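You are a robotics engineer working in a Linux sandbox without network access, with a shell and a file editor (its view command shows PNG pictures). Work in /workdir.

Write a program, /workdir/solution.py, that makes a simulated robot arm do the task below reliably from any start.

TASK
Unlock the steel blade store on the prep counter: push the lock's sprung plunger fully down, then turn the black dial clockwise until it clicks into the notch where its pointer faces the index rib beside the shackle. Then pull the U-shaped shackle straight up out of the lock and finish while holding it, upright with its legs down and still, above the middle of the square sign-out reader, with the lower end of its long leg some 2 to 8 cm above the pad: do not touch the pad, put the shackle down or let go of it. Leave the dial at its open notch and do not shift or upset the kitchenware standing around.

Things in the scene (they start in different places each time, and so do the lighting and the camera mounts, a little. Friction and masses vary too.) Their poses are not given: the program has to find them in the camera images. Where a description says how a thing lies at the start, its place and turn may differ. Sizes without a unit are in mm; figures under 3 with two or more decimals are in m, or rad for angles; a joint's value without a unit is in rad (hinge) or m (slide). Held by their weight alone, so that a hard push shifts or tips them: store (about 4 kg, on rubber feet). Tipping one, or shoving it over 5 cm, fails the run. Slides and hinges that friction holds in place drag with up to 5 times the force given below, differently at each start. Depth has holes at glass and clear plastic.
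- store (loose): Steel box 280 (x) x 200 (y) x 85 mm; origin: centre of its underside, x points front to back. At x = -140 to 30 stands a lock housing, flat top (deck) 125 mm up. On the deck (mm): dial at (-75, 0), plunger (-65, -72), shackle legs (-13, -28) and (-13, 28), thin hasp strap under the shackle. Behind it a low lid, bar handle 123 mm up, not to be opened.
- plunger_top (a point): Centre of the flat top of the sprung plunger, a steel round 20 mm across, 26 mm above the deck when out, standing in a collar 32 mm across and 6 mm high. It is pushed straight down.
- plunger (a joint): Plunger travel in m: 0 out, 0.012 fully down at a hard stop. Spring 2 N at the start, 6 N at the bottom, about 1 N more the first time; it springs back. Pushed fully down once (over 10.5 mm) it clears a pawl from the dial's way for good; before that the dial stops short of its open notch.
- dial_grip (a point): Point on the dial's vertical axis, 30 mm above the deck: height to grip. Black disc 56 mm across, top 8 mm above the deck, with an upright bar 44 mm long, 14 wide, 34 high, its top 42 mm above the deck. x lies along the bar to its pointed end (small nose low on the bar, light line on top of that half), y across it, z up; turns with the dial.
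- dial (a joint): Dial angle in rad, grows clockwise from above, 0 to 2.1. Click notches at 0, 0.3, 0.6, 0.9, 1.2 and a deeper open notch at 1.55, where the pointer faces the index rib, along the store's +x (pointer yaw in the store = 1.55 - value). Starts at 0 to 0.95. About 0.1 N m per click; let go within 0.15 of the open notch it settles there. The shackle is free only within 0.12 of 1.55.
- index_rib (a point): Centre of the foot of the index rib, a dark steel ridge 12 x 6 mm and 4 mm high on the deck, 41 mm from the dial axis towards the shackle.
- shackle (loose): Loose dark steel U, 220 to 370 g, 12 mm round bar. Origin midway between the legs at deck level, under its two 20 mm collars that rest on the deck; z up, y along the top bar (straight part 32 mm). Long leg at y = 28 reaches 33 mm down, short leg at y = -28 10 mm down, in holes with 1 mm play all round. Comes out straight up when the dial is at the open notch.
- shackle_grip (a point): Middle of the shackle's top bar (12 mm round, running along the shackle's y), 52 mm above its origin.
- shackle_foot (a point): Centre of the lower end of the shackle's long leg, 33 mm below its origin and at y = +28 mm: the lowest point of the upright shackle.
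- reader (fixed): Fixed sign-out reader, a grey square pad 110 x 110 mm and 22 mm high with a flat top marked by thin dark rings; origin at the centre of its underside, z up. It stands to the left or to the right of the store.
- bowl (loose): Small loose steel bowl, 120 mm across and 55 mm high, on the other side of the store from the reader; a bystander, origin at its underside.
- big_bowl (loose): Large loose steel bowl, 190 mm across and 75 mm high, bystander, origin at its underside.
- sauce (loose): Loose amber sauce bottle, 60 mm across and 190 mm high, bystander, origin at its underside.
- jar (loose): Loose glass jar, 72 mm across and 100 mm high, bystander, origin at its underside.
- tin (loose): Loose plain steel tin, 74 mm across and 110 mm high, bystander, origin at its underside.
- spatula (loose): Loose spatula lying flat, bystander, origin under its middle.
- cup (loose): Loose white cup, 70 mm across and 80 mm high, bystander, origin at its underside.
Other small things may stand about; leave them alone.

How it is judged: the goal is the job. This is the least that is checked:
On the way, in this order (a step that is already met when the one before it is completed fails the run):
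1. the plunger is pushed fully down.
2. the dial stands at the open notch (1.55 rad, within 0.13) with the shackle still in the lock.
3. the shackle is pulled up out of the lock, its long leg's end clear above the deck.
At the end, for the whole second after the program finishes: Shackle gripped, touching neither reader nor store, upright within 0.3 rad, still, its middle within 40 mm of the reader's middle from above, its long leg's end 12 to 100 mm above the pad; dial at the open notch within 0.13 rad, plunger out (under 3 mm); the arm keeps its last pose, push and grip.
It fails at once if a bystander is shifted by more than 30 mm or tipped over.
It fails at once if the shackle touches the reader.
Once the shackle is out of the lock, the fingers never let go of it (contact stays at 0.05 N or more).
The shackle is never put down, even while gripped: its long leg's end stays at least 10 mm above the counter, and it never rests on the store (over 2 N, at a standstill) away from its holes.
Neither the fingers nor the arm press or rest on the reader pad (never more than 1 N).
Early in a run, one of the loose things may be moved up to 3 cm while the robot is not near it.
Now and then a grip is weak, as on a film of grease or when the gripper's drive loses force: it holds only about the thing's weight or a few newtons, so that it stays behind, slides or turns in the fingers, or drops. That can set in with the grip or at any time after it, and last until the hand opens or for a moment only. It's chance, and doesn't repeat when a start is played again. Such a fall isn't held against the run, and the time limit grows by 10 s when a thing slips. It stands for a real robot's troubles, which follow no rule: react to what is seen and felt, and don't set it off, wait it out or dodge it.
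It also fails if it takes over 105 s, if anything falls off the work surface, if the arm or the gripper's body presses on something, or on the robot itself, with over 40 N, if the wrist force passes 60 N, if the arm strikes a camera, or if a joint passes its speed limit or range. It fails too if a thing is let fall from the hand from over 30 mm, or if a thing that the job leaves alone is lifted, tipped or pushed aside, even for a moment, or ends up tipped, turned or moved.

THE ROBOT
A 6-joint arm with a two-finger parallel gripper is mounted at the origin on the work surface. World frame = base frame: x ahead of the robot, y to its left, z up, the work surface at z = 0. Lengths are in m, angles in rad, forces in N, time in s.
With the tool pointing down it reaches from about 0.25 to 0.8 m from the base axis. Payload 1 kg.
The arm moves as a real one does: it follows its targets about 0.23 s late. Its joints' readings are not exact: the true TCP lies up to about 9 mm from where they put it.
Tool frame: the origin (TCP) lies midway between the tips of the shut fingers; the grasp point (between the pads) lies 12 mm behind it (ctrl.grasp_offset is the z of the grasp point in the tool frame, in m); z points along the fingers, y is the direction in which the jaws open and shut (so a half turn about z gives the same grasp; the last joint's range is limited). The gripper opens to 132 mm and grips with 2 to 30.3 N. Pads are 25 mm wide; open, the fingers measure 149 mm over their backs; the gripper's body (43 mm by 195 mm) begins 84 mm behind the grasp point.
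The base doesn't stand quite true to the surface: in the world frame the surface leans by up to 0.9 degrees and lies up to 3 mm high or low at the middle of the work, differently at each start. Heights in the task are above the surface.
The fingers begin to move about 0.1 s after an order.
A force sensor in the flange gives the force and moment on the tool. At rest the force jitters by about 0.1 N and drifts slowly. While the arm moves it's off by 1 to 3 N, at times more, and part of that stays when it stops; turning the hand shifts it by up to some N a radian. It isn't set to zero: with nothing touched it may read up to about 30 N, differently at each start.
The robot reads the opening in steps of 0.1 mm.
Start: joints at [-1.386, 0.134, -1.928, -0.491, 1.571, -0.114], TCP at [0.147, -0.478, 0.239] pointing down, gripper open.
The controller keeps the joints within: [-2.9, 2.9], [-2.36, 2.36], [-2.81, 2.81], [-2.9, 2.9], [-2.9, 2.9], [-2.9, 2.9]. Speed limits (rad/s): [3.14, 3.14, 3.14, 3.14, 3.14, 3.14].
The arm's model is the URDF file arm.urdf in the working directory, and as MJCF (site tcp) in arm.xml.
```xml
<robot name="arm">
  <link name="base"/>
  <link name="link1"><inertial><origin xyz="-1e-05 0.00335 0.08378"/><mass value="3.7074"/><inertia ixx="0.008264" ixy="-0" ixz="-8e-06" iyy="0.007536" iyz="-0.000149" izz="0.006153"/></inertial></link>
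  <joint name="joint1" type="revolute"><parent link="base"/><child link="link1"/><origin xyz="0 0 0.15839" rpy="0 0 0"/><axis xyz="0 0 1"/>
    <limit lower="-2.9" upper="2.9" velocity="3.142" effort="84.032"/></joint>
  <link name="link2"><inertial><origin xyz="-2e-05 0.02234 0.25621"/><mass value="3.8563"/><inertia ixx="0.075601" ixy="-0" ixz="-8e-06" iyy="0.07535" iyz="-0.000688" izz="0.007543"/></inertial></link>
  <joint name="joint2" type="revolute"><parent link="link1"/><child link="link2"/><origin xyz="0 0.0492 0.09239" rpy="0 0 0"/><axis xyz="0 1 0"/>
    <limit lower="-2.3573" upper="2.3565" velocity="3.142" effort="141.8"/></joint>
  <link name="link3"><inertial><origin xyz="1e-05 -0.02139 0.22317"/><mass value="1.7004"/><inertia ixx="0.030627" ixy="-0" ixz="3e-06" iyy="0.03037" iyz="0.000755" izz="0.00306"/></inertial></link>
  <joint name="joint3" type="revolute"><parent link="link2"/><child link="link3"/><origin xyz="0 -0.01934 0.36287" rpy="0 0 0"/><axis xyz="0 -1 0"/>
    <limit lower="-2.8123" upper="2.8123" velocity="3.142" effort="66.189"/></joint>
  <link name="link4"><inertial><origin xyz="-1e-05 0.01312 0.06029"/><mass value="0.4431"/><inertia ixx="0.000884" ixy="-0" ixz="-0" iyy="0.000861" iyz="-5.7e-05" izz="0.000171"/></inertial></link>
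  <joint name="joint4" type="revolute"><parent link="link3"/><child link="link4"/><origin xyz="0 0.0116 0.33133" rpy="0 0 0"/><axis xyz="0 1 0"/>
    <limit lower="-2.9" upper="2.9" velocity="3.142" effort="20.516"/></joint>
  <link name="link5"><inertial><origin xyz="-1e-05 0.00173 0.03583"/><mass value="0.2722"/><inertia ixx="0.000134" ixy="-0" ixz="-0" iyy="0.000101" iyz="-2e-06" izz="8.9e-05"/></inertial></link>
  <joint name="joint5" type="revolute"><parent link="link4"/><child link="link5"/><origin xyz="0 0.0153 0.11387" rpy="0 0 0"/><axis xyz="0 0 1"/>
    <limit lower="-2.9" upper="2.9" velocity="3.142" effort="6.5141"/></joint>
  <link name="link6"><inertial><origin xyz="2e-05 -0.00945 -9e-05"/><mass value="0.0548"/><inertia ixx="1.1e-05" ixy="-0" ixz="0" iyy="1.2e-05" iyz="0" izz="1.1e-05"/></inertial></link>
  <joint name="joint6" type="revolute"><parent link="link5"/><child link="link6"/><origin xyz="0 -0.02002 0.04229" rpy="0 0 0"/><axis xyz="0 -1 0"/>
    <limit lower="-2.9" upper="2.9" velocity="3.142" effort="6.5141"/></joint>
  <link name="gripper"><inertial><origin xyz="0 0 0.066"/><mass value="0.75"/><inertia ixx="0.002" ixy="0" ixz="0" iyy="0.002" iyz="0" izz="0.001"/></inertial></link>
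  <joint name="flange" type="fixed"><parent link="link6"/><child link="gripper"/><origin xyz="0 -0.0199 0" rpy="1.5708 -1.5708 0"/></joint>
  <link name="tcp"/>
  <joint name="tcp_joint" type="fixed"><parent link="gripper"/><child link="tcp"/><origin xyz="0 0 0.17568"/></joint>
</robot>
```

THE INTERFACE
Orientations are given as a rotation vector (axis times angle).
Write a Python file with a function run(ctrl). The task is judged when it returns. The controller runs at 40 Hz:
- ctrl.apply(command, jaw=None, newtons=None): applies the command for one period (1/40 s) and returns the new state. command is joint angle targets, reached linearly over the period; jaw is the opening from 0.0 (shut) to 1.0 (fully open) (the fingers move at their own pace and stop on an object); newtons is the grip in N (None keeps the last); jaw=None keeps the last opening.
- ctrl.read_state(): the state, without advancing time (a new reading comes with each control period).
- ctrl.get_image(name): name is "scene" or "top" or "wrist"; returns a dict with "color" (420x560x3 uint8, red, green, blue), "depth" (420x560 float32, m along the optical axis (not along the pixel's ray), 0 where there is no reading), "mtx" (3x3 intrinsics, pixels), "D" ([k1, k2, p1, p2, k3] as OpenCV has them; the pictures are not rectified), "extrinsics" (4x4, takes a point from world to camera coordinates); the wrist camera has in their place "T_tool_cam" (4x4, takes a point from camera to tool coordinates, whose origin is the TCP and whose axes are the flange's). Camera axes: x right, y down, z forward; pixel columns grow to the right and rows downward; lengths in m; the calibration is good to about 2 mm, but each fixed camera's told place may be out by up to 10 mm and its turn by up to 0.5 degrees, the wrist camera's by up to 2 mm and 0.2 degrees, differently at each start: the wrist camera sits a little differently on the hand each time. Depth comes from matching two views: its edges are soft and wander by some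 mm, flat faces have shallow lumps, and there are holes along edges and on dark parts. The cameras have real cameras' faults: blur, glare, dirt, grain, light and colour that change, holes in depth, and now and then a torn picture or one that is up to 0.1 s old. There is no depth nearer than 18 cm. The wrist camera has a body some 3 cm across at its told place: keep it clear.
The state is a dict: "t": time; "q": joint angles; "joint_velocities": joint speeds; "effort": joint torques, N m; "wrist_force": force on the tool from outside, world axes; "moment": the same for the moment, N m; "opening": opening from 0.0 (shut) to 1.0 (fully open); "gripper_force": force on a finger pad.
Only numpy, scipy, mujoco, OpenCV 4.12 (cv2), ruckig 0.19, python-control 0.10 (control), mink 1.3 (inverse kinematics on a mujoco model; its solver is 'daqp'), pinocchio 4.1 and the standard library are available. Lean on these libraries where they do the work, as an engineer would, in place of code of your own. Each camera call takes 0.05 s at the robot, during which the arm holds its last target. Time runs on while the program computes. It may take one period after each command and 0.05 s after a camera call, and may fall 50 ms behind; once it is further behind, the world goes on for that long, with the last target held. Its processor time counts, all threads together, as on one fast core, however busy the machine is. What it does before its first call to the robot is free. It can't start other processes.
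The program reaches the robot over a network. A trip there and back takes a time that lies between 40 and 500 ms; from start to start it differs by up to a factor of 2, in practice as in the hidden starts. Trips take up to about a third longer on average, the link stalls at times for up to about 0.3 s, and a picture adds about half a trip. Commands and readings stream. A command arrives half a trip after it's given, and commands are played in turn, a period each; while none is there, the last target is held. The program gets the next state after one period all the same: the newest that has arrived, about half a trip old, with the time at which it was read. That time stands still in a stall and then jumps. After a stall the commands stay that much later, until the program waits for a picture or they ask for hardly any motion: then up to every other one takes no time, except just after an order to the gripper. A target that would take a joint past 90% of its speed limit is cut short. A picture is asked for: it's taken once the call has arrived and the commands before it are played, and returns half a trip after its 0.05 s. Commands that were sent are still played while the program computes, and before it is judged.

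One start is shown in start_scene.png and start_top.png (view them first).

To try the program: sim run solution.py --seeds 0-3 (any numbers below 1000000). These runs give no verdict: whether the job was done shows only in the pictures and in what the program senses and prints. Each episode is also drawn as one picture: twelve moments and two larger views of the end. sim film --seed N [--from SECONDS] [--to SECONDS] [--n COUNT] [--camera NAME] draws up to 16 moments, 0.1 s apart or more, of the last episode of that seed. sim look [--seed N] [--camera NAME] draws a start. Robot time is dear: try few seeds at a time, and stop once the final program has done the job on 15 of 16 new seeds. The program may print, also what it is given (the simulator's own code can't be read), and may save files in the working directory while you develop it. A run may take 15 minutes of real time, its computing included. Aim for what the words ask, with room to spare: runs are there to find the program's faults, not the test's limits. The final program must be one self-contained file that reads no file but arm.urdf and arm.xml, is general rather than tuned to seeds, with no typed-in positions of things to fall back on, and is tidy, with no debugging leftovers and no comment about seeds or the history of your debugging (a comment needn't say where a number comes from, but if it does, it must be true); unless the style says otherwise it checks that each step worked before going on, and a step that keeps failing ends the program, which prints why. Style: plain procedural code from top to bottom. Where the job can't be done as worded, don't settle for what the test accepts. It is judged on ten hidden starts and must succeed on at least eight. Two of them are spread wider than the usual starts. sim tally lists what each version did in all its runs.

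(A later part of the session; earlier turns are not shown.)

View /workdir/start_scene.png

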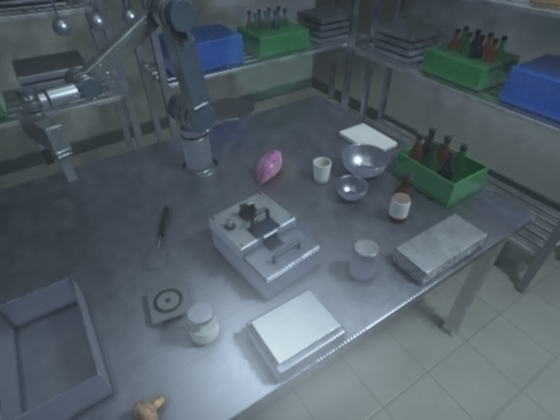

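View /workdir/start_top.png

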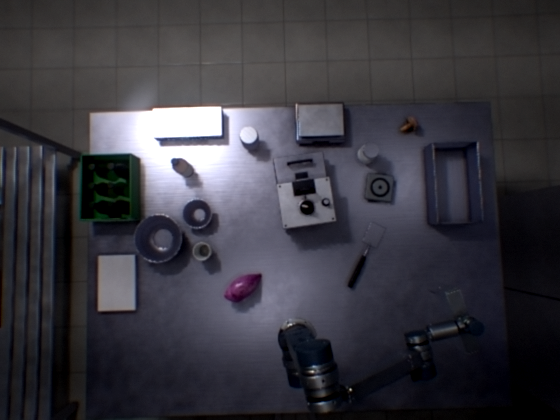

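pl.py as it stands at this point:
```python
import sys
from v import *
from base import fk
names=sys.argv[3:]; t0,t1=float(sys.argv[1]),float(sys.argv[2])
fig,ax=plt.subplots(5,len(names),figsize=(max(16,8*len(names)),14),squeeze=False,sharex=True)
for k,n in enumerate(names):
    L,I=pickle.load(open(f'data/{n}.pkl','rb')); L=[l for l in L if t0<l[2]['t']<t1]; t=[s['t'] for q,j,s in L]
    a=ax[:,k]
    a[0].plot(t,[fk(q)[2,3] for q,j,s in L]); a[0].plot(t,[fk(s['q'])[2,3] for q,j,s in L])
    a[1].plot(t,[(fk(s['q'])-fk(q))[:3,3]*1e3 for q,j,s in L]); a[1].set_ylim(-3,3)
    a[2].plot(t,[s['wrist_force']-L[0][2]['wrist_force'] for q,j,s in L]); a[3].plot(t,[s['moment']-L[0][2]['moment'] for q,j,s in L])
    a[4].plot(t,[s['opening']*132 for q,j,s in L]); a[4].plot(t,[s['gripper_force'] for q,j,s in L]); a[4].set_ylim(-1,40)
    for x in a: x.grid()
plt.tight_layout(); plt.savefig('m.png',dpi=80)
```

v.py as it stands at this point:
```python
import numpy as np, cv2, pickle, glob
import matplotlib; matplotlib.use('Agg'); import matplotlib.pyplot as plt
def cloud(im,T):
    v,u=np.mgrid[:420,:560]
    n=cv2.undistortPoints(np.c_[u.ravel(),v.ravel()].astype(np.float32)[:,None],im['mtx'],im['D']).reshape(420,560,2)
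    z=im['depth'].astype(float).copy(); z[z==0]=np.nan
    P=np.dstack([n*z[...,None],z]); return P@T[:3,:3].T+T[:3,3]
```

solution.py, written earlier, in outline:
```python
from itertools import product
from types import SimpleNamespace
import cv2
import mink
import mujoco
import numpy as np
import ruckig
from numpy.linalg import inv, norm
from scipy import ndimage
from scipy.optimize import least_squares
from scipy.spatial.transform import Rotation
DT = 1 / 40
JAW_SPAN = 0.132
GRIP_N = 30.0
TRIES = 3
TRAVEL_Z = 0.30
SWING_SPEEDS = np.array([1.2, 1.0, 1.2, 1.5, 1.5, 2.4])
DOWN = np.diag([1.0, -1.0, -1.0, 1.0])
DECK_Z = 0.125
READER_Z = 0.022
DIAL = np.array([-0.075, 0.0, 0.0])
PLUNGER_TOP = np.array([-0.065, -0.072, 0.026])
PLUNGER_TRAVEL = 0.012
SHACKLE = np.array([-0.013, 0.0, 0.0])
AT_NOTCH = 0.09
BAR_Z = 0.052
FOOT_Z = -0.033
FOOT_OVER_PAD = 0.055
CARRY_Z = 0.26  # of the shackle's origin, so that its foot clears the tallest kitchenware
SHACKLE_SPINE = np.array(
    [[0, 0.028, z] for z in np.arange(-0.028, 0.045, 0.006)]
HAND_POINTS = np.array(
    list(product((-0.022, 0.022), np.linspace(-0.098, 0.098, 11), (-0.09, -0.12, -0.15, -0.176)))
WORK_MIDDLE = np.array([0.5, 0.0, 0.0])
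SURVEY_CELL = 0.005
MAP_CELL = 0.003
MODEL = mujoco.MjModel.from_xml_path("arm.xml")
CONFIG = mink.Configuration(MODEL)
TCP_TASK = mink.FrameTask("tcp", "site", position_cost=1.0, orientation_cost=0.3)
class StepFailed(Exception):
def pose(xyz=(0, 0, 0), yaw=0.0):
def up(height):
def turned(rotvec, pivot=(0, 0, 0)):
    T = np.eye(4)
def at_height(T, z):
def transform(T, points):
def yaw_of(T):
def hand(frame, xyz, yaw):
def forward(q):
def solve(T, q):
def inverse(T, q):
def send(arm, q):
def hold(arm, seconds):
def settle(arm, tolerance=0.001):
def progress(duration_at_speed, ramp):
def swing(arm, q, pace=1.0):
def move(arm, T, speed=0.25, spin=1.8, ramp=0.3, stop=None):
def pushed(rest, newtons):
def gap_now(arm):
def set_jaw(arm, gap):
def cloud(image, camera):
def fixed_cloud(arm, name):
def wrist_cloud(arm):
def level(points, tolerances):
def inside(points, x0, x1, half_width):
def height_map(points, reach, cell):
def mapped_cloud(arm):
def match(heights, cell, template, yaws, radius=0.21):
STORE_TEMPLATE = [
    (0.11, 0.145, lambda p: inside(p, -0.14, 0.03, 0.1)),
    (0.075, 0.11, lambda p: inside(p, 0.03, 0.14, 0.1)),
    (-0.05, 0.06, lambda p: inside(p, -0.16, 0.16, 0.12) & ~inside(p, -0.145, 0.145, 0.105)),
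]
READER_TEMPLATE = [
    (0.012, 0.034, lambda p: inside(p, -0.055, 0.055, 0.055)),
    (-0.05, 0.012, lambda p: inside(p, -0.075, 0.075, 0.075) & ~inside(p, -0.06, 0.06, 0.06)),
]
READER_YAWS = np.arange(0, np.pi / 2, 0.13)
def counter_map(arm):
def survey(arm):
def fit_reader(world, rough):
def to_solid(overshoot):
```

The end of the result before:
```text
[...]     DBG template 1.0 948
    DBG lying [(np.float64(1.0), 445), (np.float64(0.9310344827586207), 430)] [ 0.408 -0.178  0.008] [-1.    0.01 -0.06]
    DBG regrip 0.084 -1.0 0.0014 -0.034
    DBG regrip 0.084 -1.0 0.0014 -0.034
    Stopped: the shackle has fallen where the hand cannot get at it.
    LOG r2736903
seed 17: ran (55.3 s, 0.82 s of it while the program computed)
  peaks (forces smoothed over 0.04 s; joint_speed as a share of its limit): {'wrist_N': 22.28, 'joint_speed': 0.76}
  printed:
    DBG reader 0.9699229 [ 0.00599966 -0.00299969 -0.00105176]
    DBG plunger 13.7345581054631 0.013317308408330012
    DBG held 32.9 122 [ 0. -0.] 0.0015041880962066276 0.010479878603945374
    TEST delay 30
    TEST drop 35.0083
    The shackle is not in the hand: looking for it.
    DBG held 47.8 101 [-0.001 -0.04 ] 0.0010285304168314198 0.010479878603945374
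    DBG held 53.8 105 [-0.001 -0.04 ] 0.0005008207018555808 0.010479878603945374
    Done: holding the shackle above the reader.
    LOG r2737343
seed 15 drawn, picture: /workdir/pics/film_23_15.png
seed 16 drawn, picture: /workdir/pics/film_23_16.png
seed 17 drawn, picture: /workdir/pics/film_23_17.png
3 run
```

```bash
cd /workdir; python pl.py 45 76 r2738923; cp m.png m1.png;  python pl.py 10 46 r2732224 r2736903
```

View /workdir/m1.png

View /workdir/m.png

View /workdir/pics/film_23_16.png

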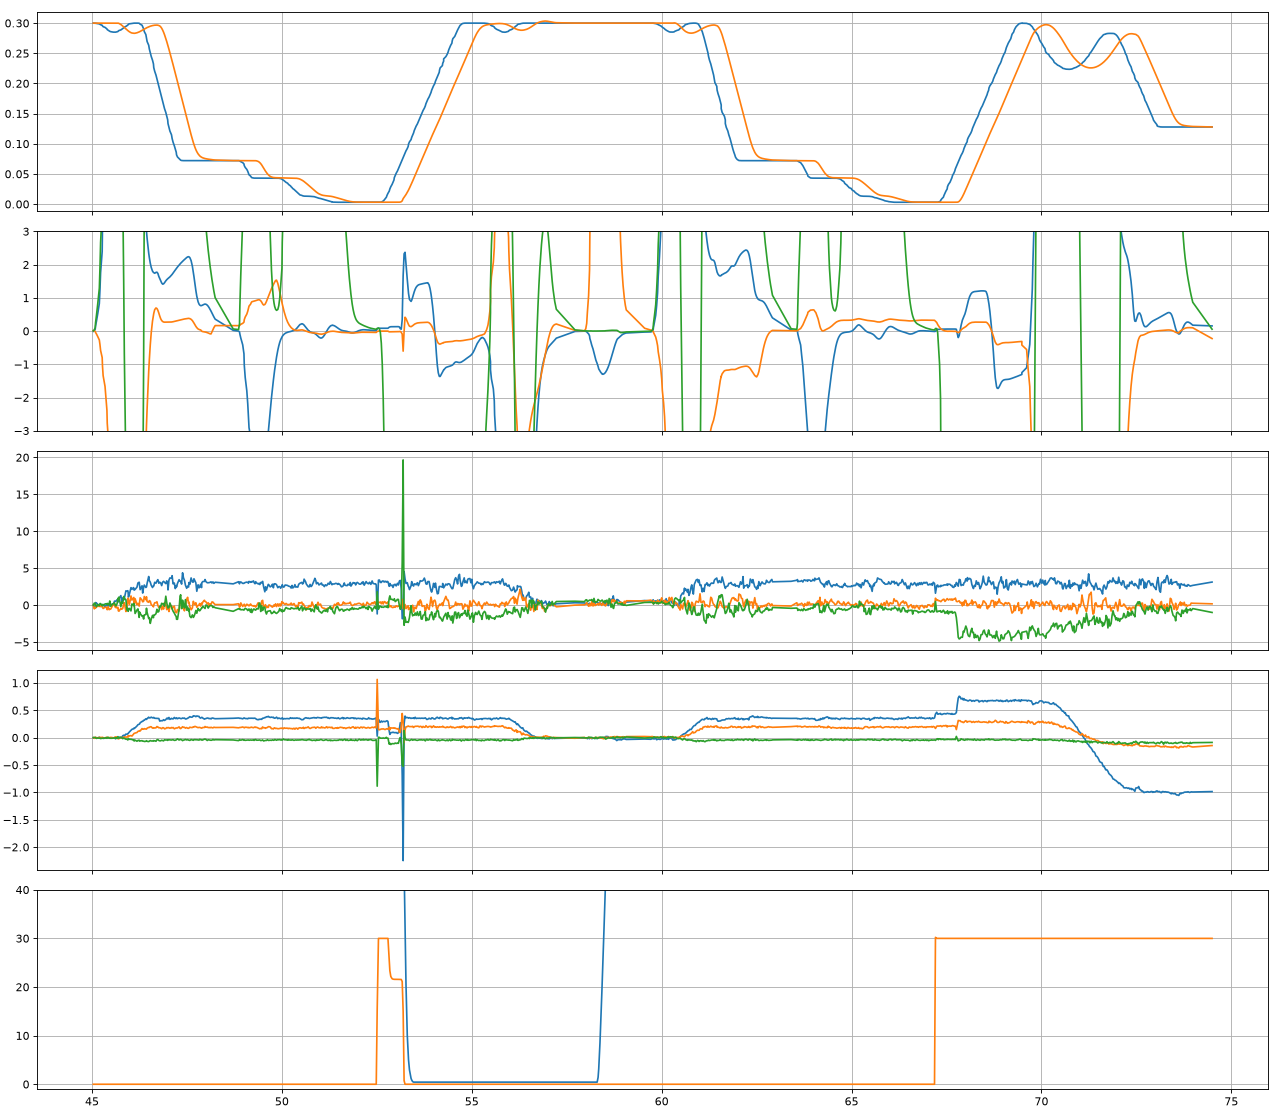

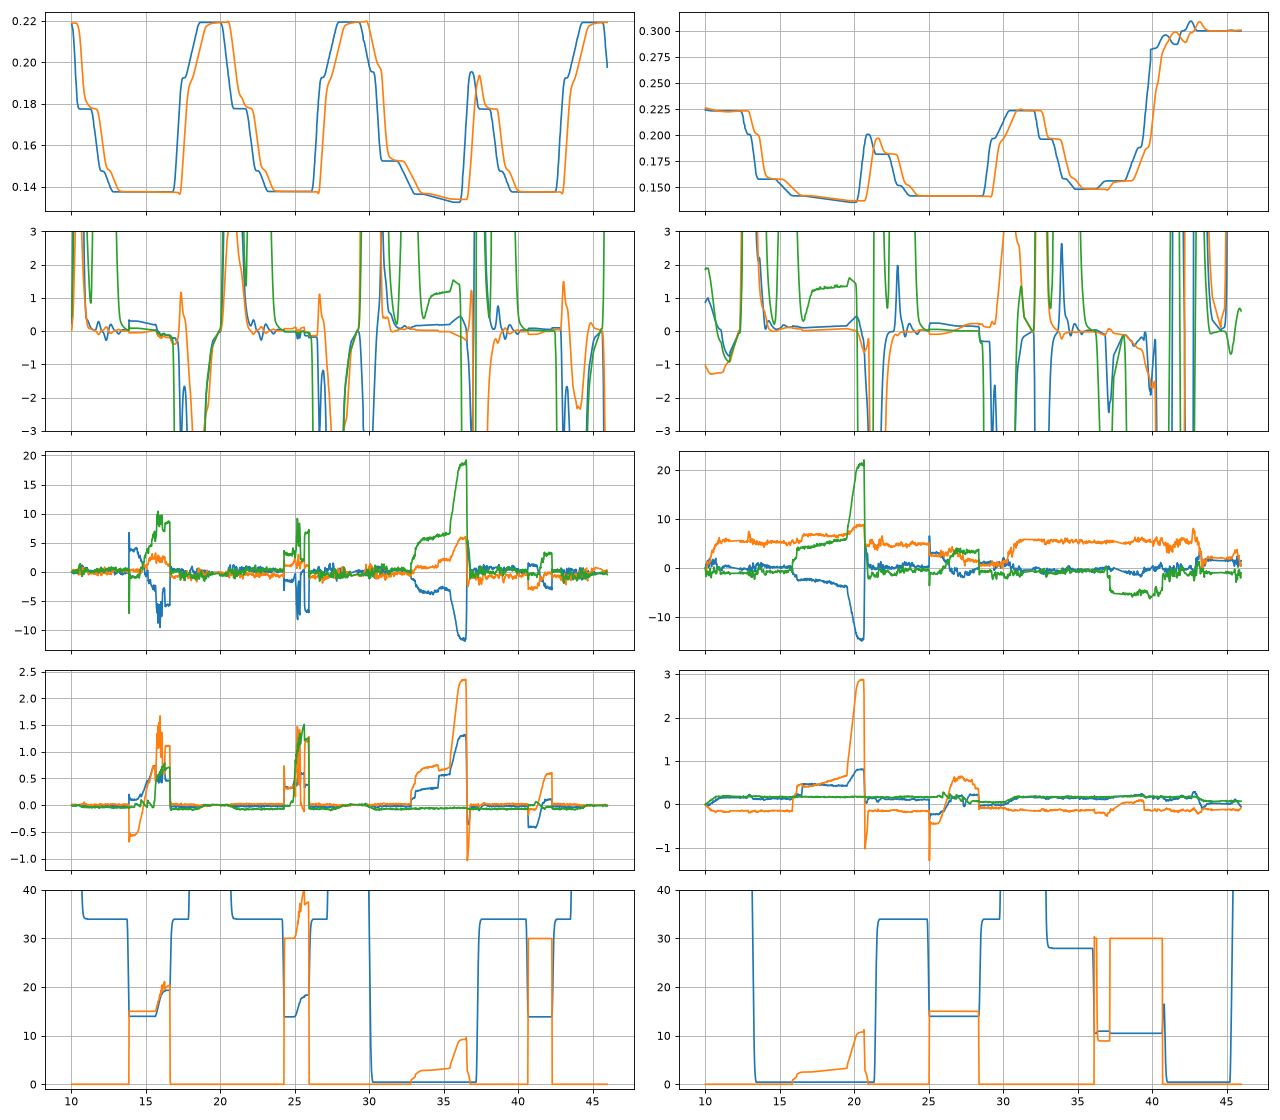

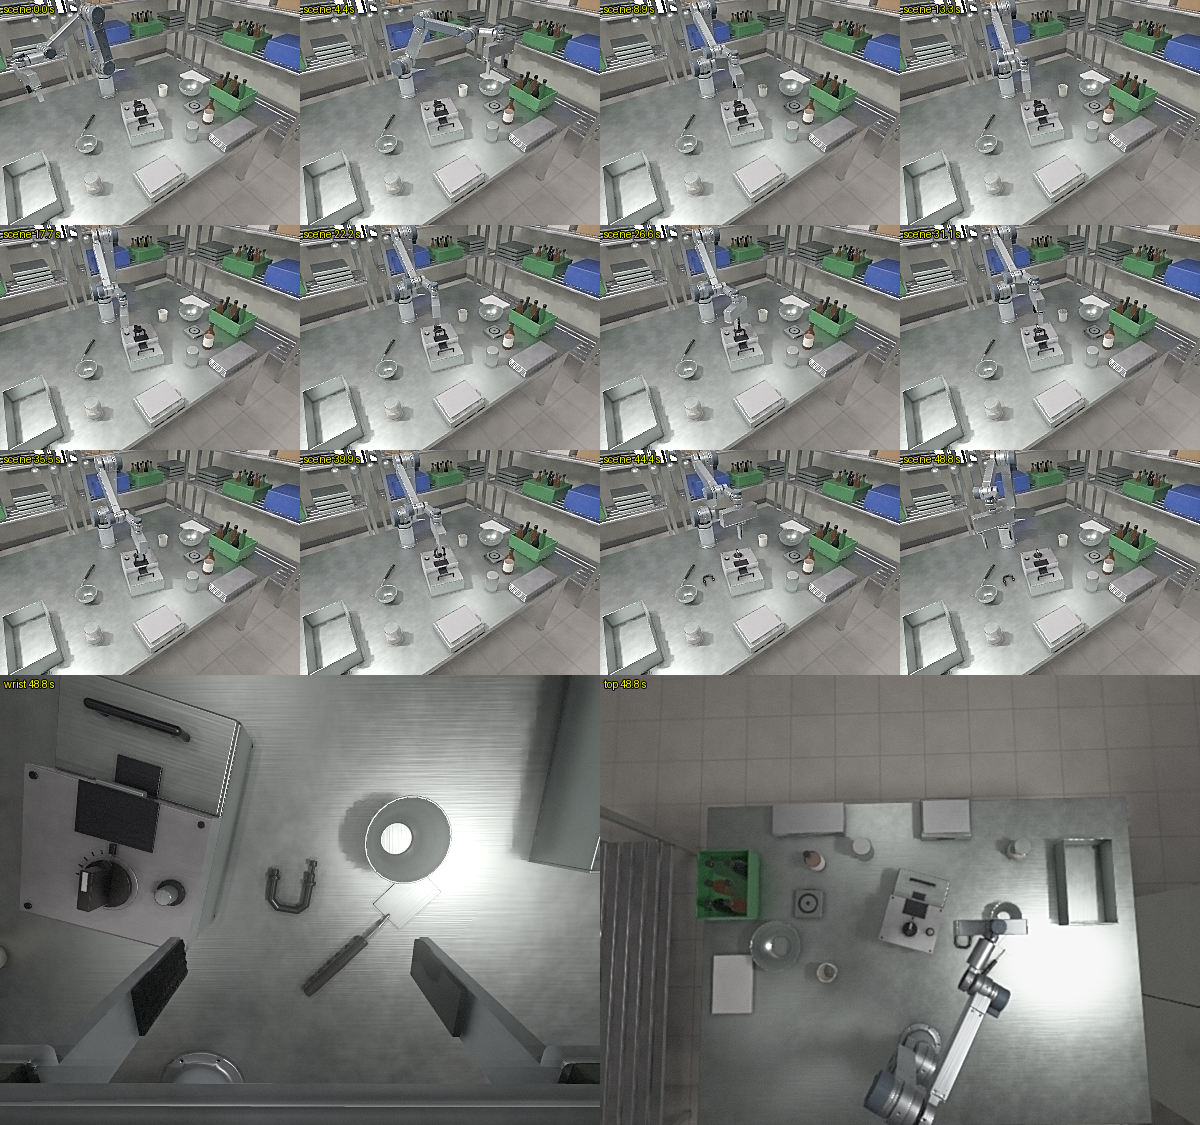

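```bash
cd /workdir; cat > a4.py <<'E'
from v import *
import solution as S
from types import SimpleNamespace
from numpy.linalg import inv
L,I=pickle.load(open('data/r2736903.pkl','rb'))
arm=SimpleNamespace(obstacles=np.nan,q=I[-1][2]['q'])
for k in (2,-2,-1):
    _,im,s=I[k]; T=S.forward(s['q']); P=S.cloud(im,T@im['T_tool_cam']); P=P[S.transform(inv(T),P)[:,2]>.03]
    H=S.height_map(P-S.WORK_MIDDLE,.75,S.MAP_CELL); arm.obstacles=np.where(np.isnan(H),arm.obstacles,H)
    if k==2: reader=S.fit_reader(P,S.pose([T[0,3],T[1,3],0]))
sh=S.find_lying(P,T[:3,3],.12); maps=S.obstacle_maps(arm)
for grip,gap in S.regrips():
    T=sh@grip
    if T[2,2]>-.7: continue
    high=S.solve(S.at_height(T,.3),arm.q); low=None if high is None else S.solve(T,high)
    print(gap,T[:3,2].round(2),T[:3,0].round(1),None if high is None else high.round(2),None if low is None else (low.round(2),np.round(S.clearance(low,maps,S.finger_points(gap)),3), S.plan_showing(high,inv(grip),reader,maps)))
print(S.plan_regrip(arm,sh,reader))
E
python a4.py
python - <<'E'
from v import *
for n in sorted(glob.glob('data/r2*.pkl')):
    L,I=pickle.load(open(n,'rb')); t0=None; o=[]
    for q,j,s in L:
        if j!=0 or s['opening']*132<5: t0=None; continue
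        if t0 is None and s['gripper_force']>12: t0=s['t']; top=0; w=[]; o.append((t0,s['opening']*132,w))
        if t0: 
            top=max(top,min(s['gripper_force'],30 if s['gripper_force']>25 else 15))
            if s['gripper_force']<top*.9: w.append((s['t']-t0,s['gripper_force']))
    print(n,[(round(a),round(g),round(w[0][0],1),round(w[-1][0],1),round(np.median([x[1] for x in w]),1)) for a,g,w in o if len(w)>4])
E
```

```text
DBG reader 0.9656684 [-9.48919718e-07  5.99881872e-03 -6.21042391e-03]
DBG template 1.0 960
DBG lying [(np.float64(1.0), 456), (np.float64(0.9310344827586207), 433)] [ 0.407 -0.177  0.009] [-1.    0.01 -0.06]
0.084 [ 0.68 -0.11 -0.73] [ 0.7 -0.1  0.7] [-0.76 -0.19 -2.6  -1.5   1.97 -0.47] None
0.084 [ 0.68 -0.11 -0.73] [-0.7  0.1 -0.7] [-0.76 -0.19 -2.6  -1.5   1.97  2.67] None
0.084 [ 0.48 -0.08 -0.87] [ 0.9 -0.1  0.5] [-0.68 -0.29 -2.43 -1.02  1.81 -0.47] (array([-0.68,  1.06, -2.52, -2.46,  1.81, -0.47]), array([ 0.001, -0.027]), array([ 0.28639735,  0.59181643, -1.44676191, -0.30207581,  2.68487297,
        1.38656856]))
0.084 [ 0.48 -0.08 -0.87] [-0.9  0.1 -0.5] [-0.68 -0.29 -2.43 -1.02  1.81  2.67] (array([-0.68,  1.06, -2.52, -2.46,  1.81,  2.67]), array([ 0.001, -0.027]), array([ 0.28639731,  0.5918178 , -1.44676809, -0.30209967,  2.68487431,
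       -1.75500947]))
0.084 [ 0.25 -0.05 -0.97] [ 1.  -0.1  0.3] [-0.62 -0.26 -2.23 -0.64  1.68 -0.45] (array([-0.62,  0.79, -2.49, -1.94,  1.68, -0.45]), array([ 0.001, -0.039]), None)
0.084 [ 0.25 -0.05 -0.97] [-1.   0.1 -0.3] [-0.62 -0.26 -2.23 -0.64  1.68  2.7 ] (array([-0.62,  0.79, -2.49, -1.94,  1.68,  2.7 ]), array([ 0.001, -0.039]), None)
0.084 [ 0.06 -0.01 -1.  ] [ 1.  -0.2  0.1] [-0.57 -0.18 -2.06 -0.37  1.59 -0.41] (array([-0.57,  0.65, -2.4 , -1.54,  1.59, -0.41]), array([ 0.001, -0.034]), None)
0.084 [ 0.06 -0.01 -1.  ] [-1.   0.2 -0.1] [-0.57 -0.18 -2.06 -0.37  1.59  2.73] (array([-0.57,  0.65, -2.4 , -1.54,  1.59,  2.73]), array([ 0.001, -0.034]), None)
0.026 [ 0.41 -0.07 -0.91] [-0.2 -1.   0. ] [-0.7  -0.37 -2.41 -0.85  1.78  1.07] (array([-0.7 ,  1.07, -2.56, -2.43,  1.78,  1.07]), array([-0.023,  0.029]), array([ 0.46527389,  0.76200459, -1.77307227, -2.13163772,  1.96579008,
       -1.73360038]))
0.026 [ 0.41 -0.07 -0.91] [ 0.2  1.  -0. ] [-0.7  -0.37 -2.41 -0.85  1.78 -2.07] (array([-0.7 ,  1.07, -2.56, -2.43,  1.78, -2.07]), array([-0.023,  0.029]), array([ 0.46527395,  0.7620012 , -1.77307614, -2.13163036,  1.96578892,
        1.40798924]))
0.026 [ 0.06 -0.01 -1.  ] [-0.2 -1.   0. ] [-0.6  -0.27 -2.13 -0.35  1.59  1.13] (array([-0.6 ,  0.7 , -2.48, -1.66,  1.59,  1.13]), array([-0.012,  0.066]), None)
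0.026 [ 0.06 -0.01 -1.  ] [ 0.2  1.  -0. ] [-0.6  -0.27 -2.13 -0.35  1.59 -2.01] (array([-0.6 ,  0.7 , -2.48, -1.66,  1.59, -2.01]), array([-0.012,  0.001]), None)
0.026 [ 0.41 -0.07 -0.91] [-0.2 -1.   0. ] [-0.7  -0.39 -2.42 -0.84  1.79  1.06] (array([-0.7 ,  1.04, -2.58, -2.43,  1.79,  1.06]), array([-0.009,  0.039]), array([ 0.45665504,  0.73652739, -1.81042125, -2.1420807 ,  1.97371458,
       -1.73727851]))
0.026 [ 0.41 -0.07 -0.91] [ 0.2  1.  -0. ] [-0.7  -0.39 -2.42 -0.84  1.79 -2.08] (array([-0.7 ,  1.04, -2.58, -2.43,  1.79, -2.08]), array([-0.009,  0.039]), array([ 0.4566551 ,  0.73652398, -1.81042505, -2.14207321,  1.97371338,
        1.40431104]))
0.026 [ 0.06 -0.01 -1.  ] [-0.2 -1.   0. ] [-0.6  -0.27 -2.13 -0.35  1.59  1.13] (array([-0.6 ,  0.65, -2.49, -1.62,  1.59,  1.13]), array([-0.001,  0.077]), None)
0.026 [ 0.06 -0.01 -1.  ] [ 0.2  1.  -0. ] [-0.6  -0.27 -2.13 -0.35  1.59 -2.01] (array([-0.6 ,  0.65, -2.49, -1.62,  1.59, -2.01]), array([-0.001,  0.012]), None)
DBG regrip 0.084 -1.0 0.0013 -0.034
DBG regrip 0.084 -1.0 0.0013 -0.034
None
data/r2669904.pkl []
data/r2669937.pkl []
data/r2670016.pkl []
data/r2680405.pkl []
data/r2680534.pkl []
data/r2680546.pkl []
data/r2680607.pkl []
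data/r2683510.pkl []
data/r2683608.pkl []
data/r2683754.pkl [(31, 11, 0.2, 0.8, np.float64(10.4))]
data/r2683870.pkl []
data/r2714673.pkl [(36, 10, 0.2, 0.4, np.float64(0.0))]
data/r2715191.pkl [(39, 10, 0.3, 0.5, np.float64(0.0))]
data/r2716170.pkl [(32, 10, 0.9, 1.2, np.float64(19.4)), (39, 10, 0.2, 0.3, np.float64(0.0)), (57, 67, 0.2, 0.8, np.float64(5.0))]
data/r2732224.pkl [(52, 10, 0.2, 0.4, np.float64(0.0))]
data/r2736903.pkl [(36, 11, 0.2, 1.0, np.float64(8.9)), (40, 10, 0.4, 0.6, np.float64(0.0))]
data/r2737343.pkl [(35, 10, 0.1, 0.4, np.float64(0.0))]
data/r2738923.pkl [(39, 10, 0.3, 0.5, np.float64(0.0)), (53, 67, 0.3, 0.8, np.float64(21.6))]
```

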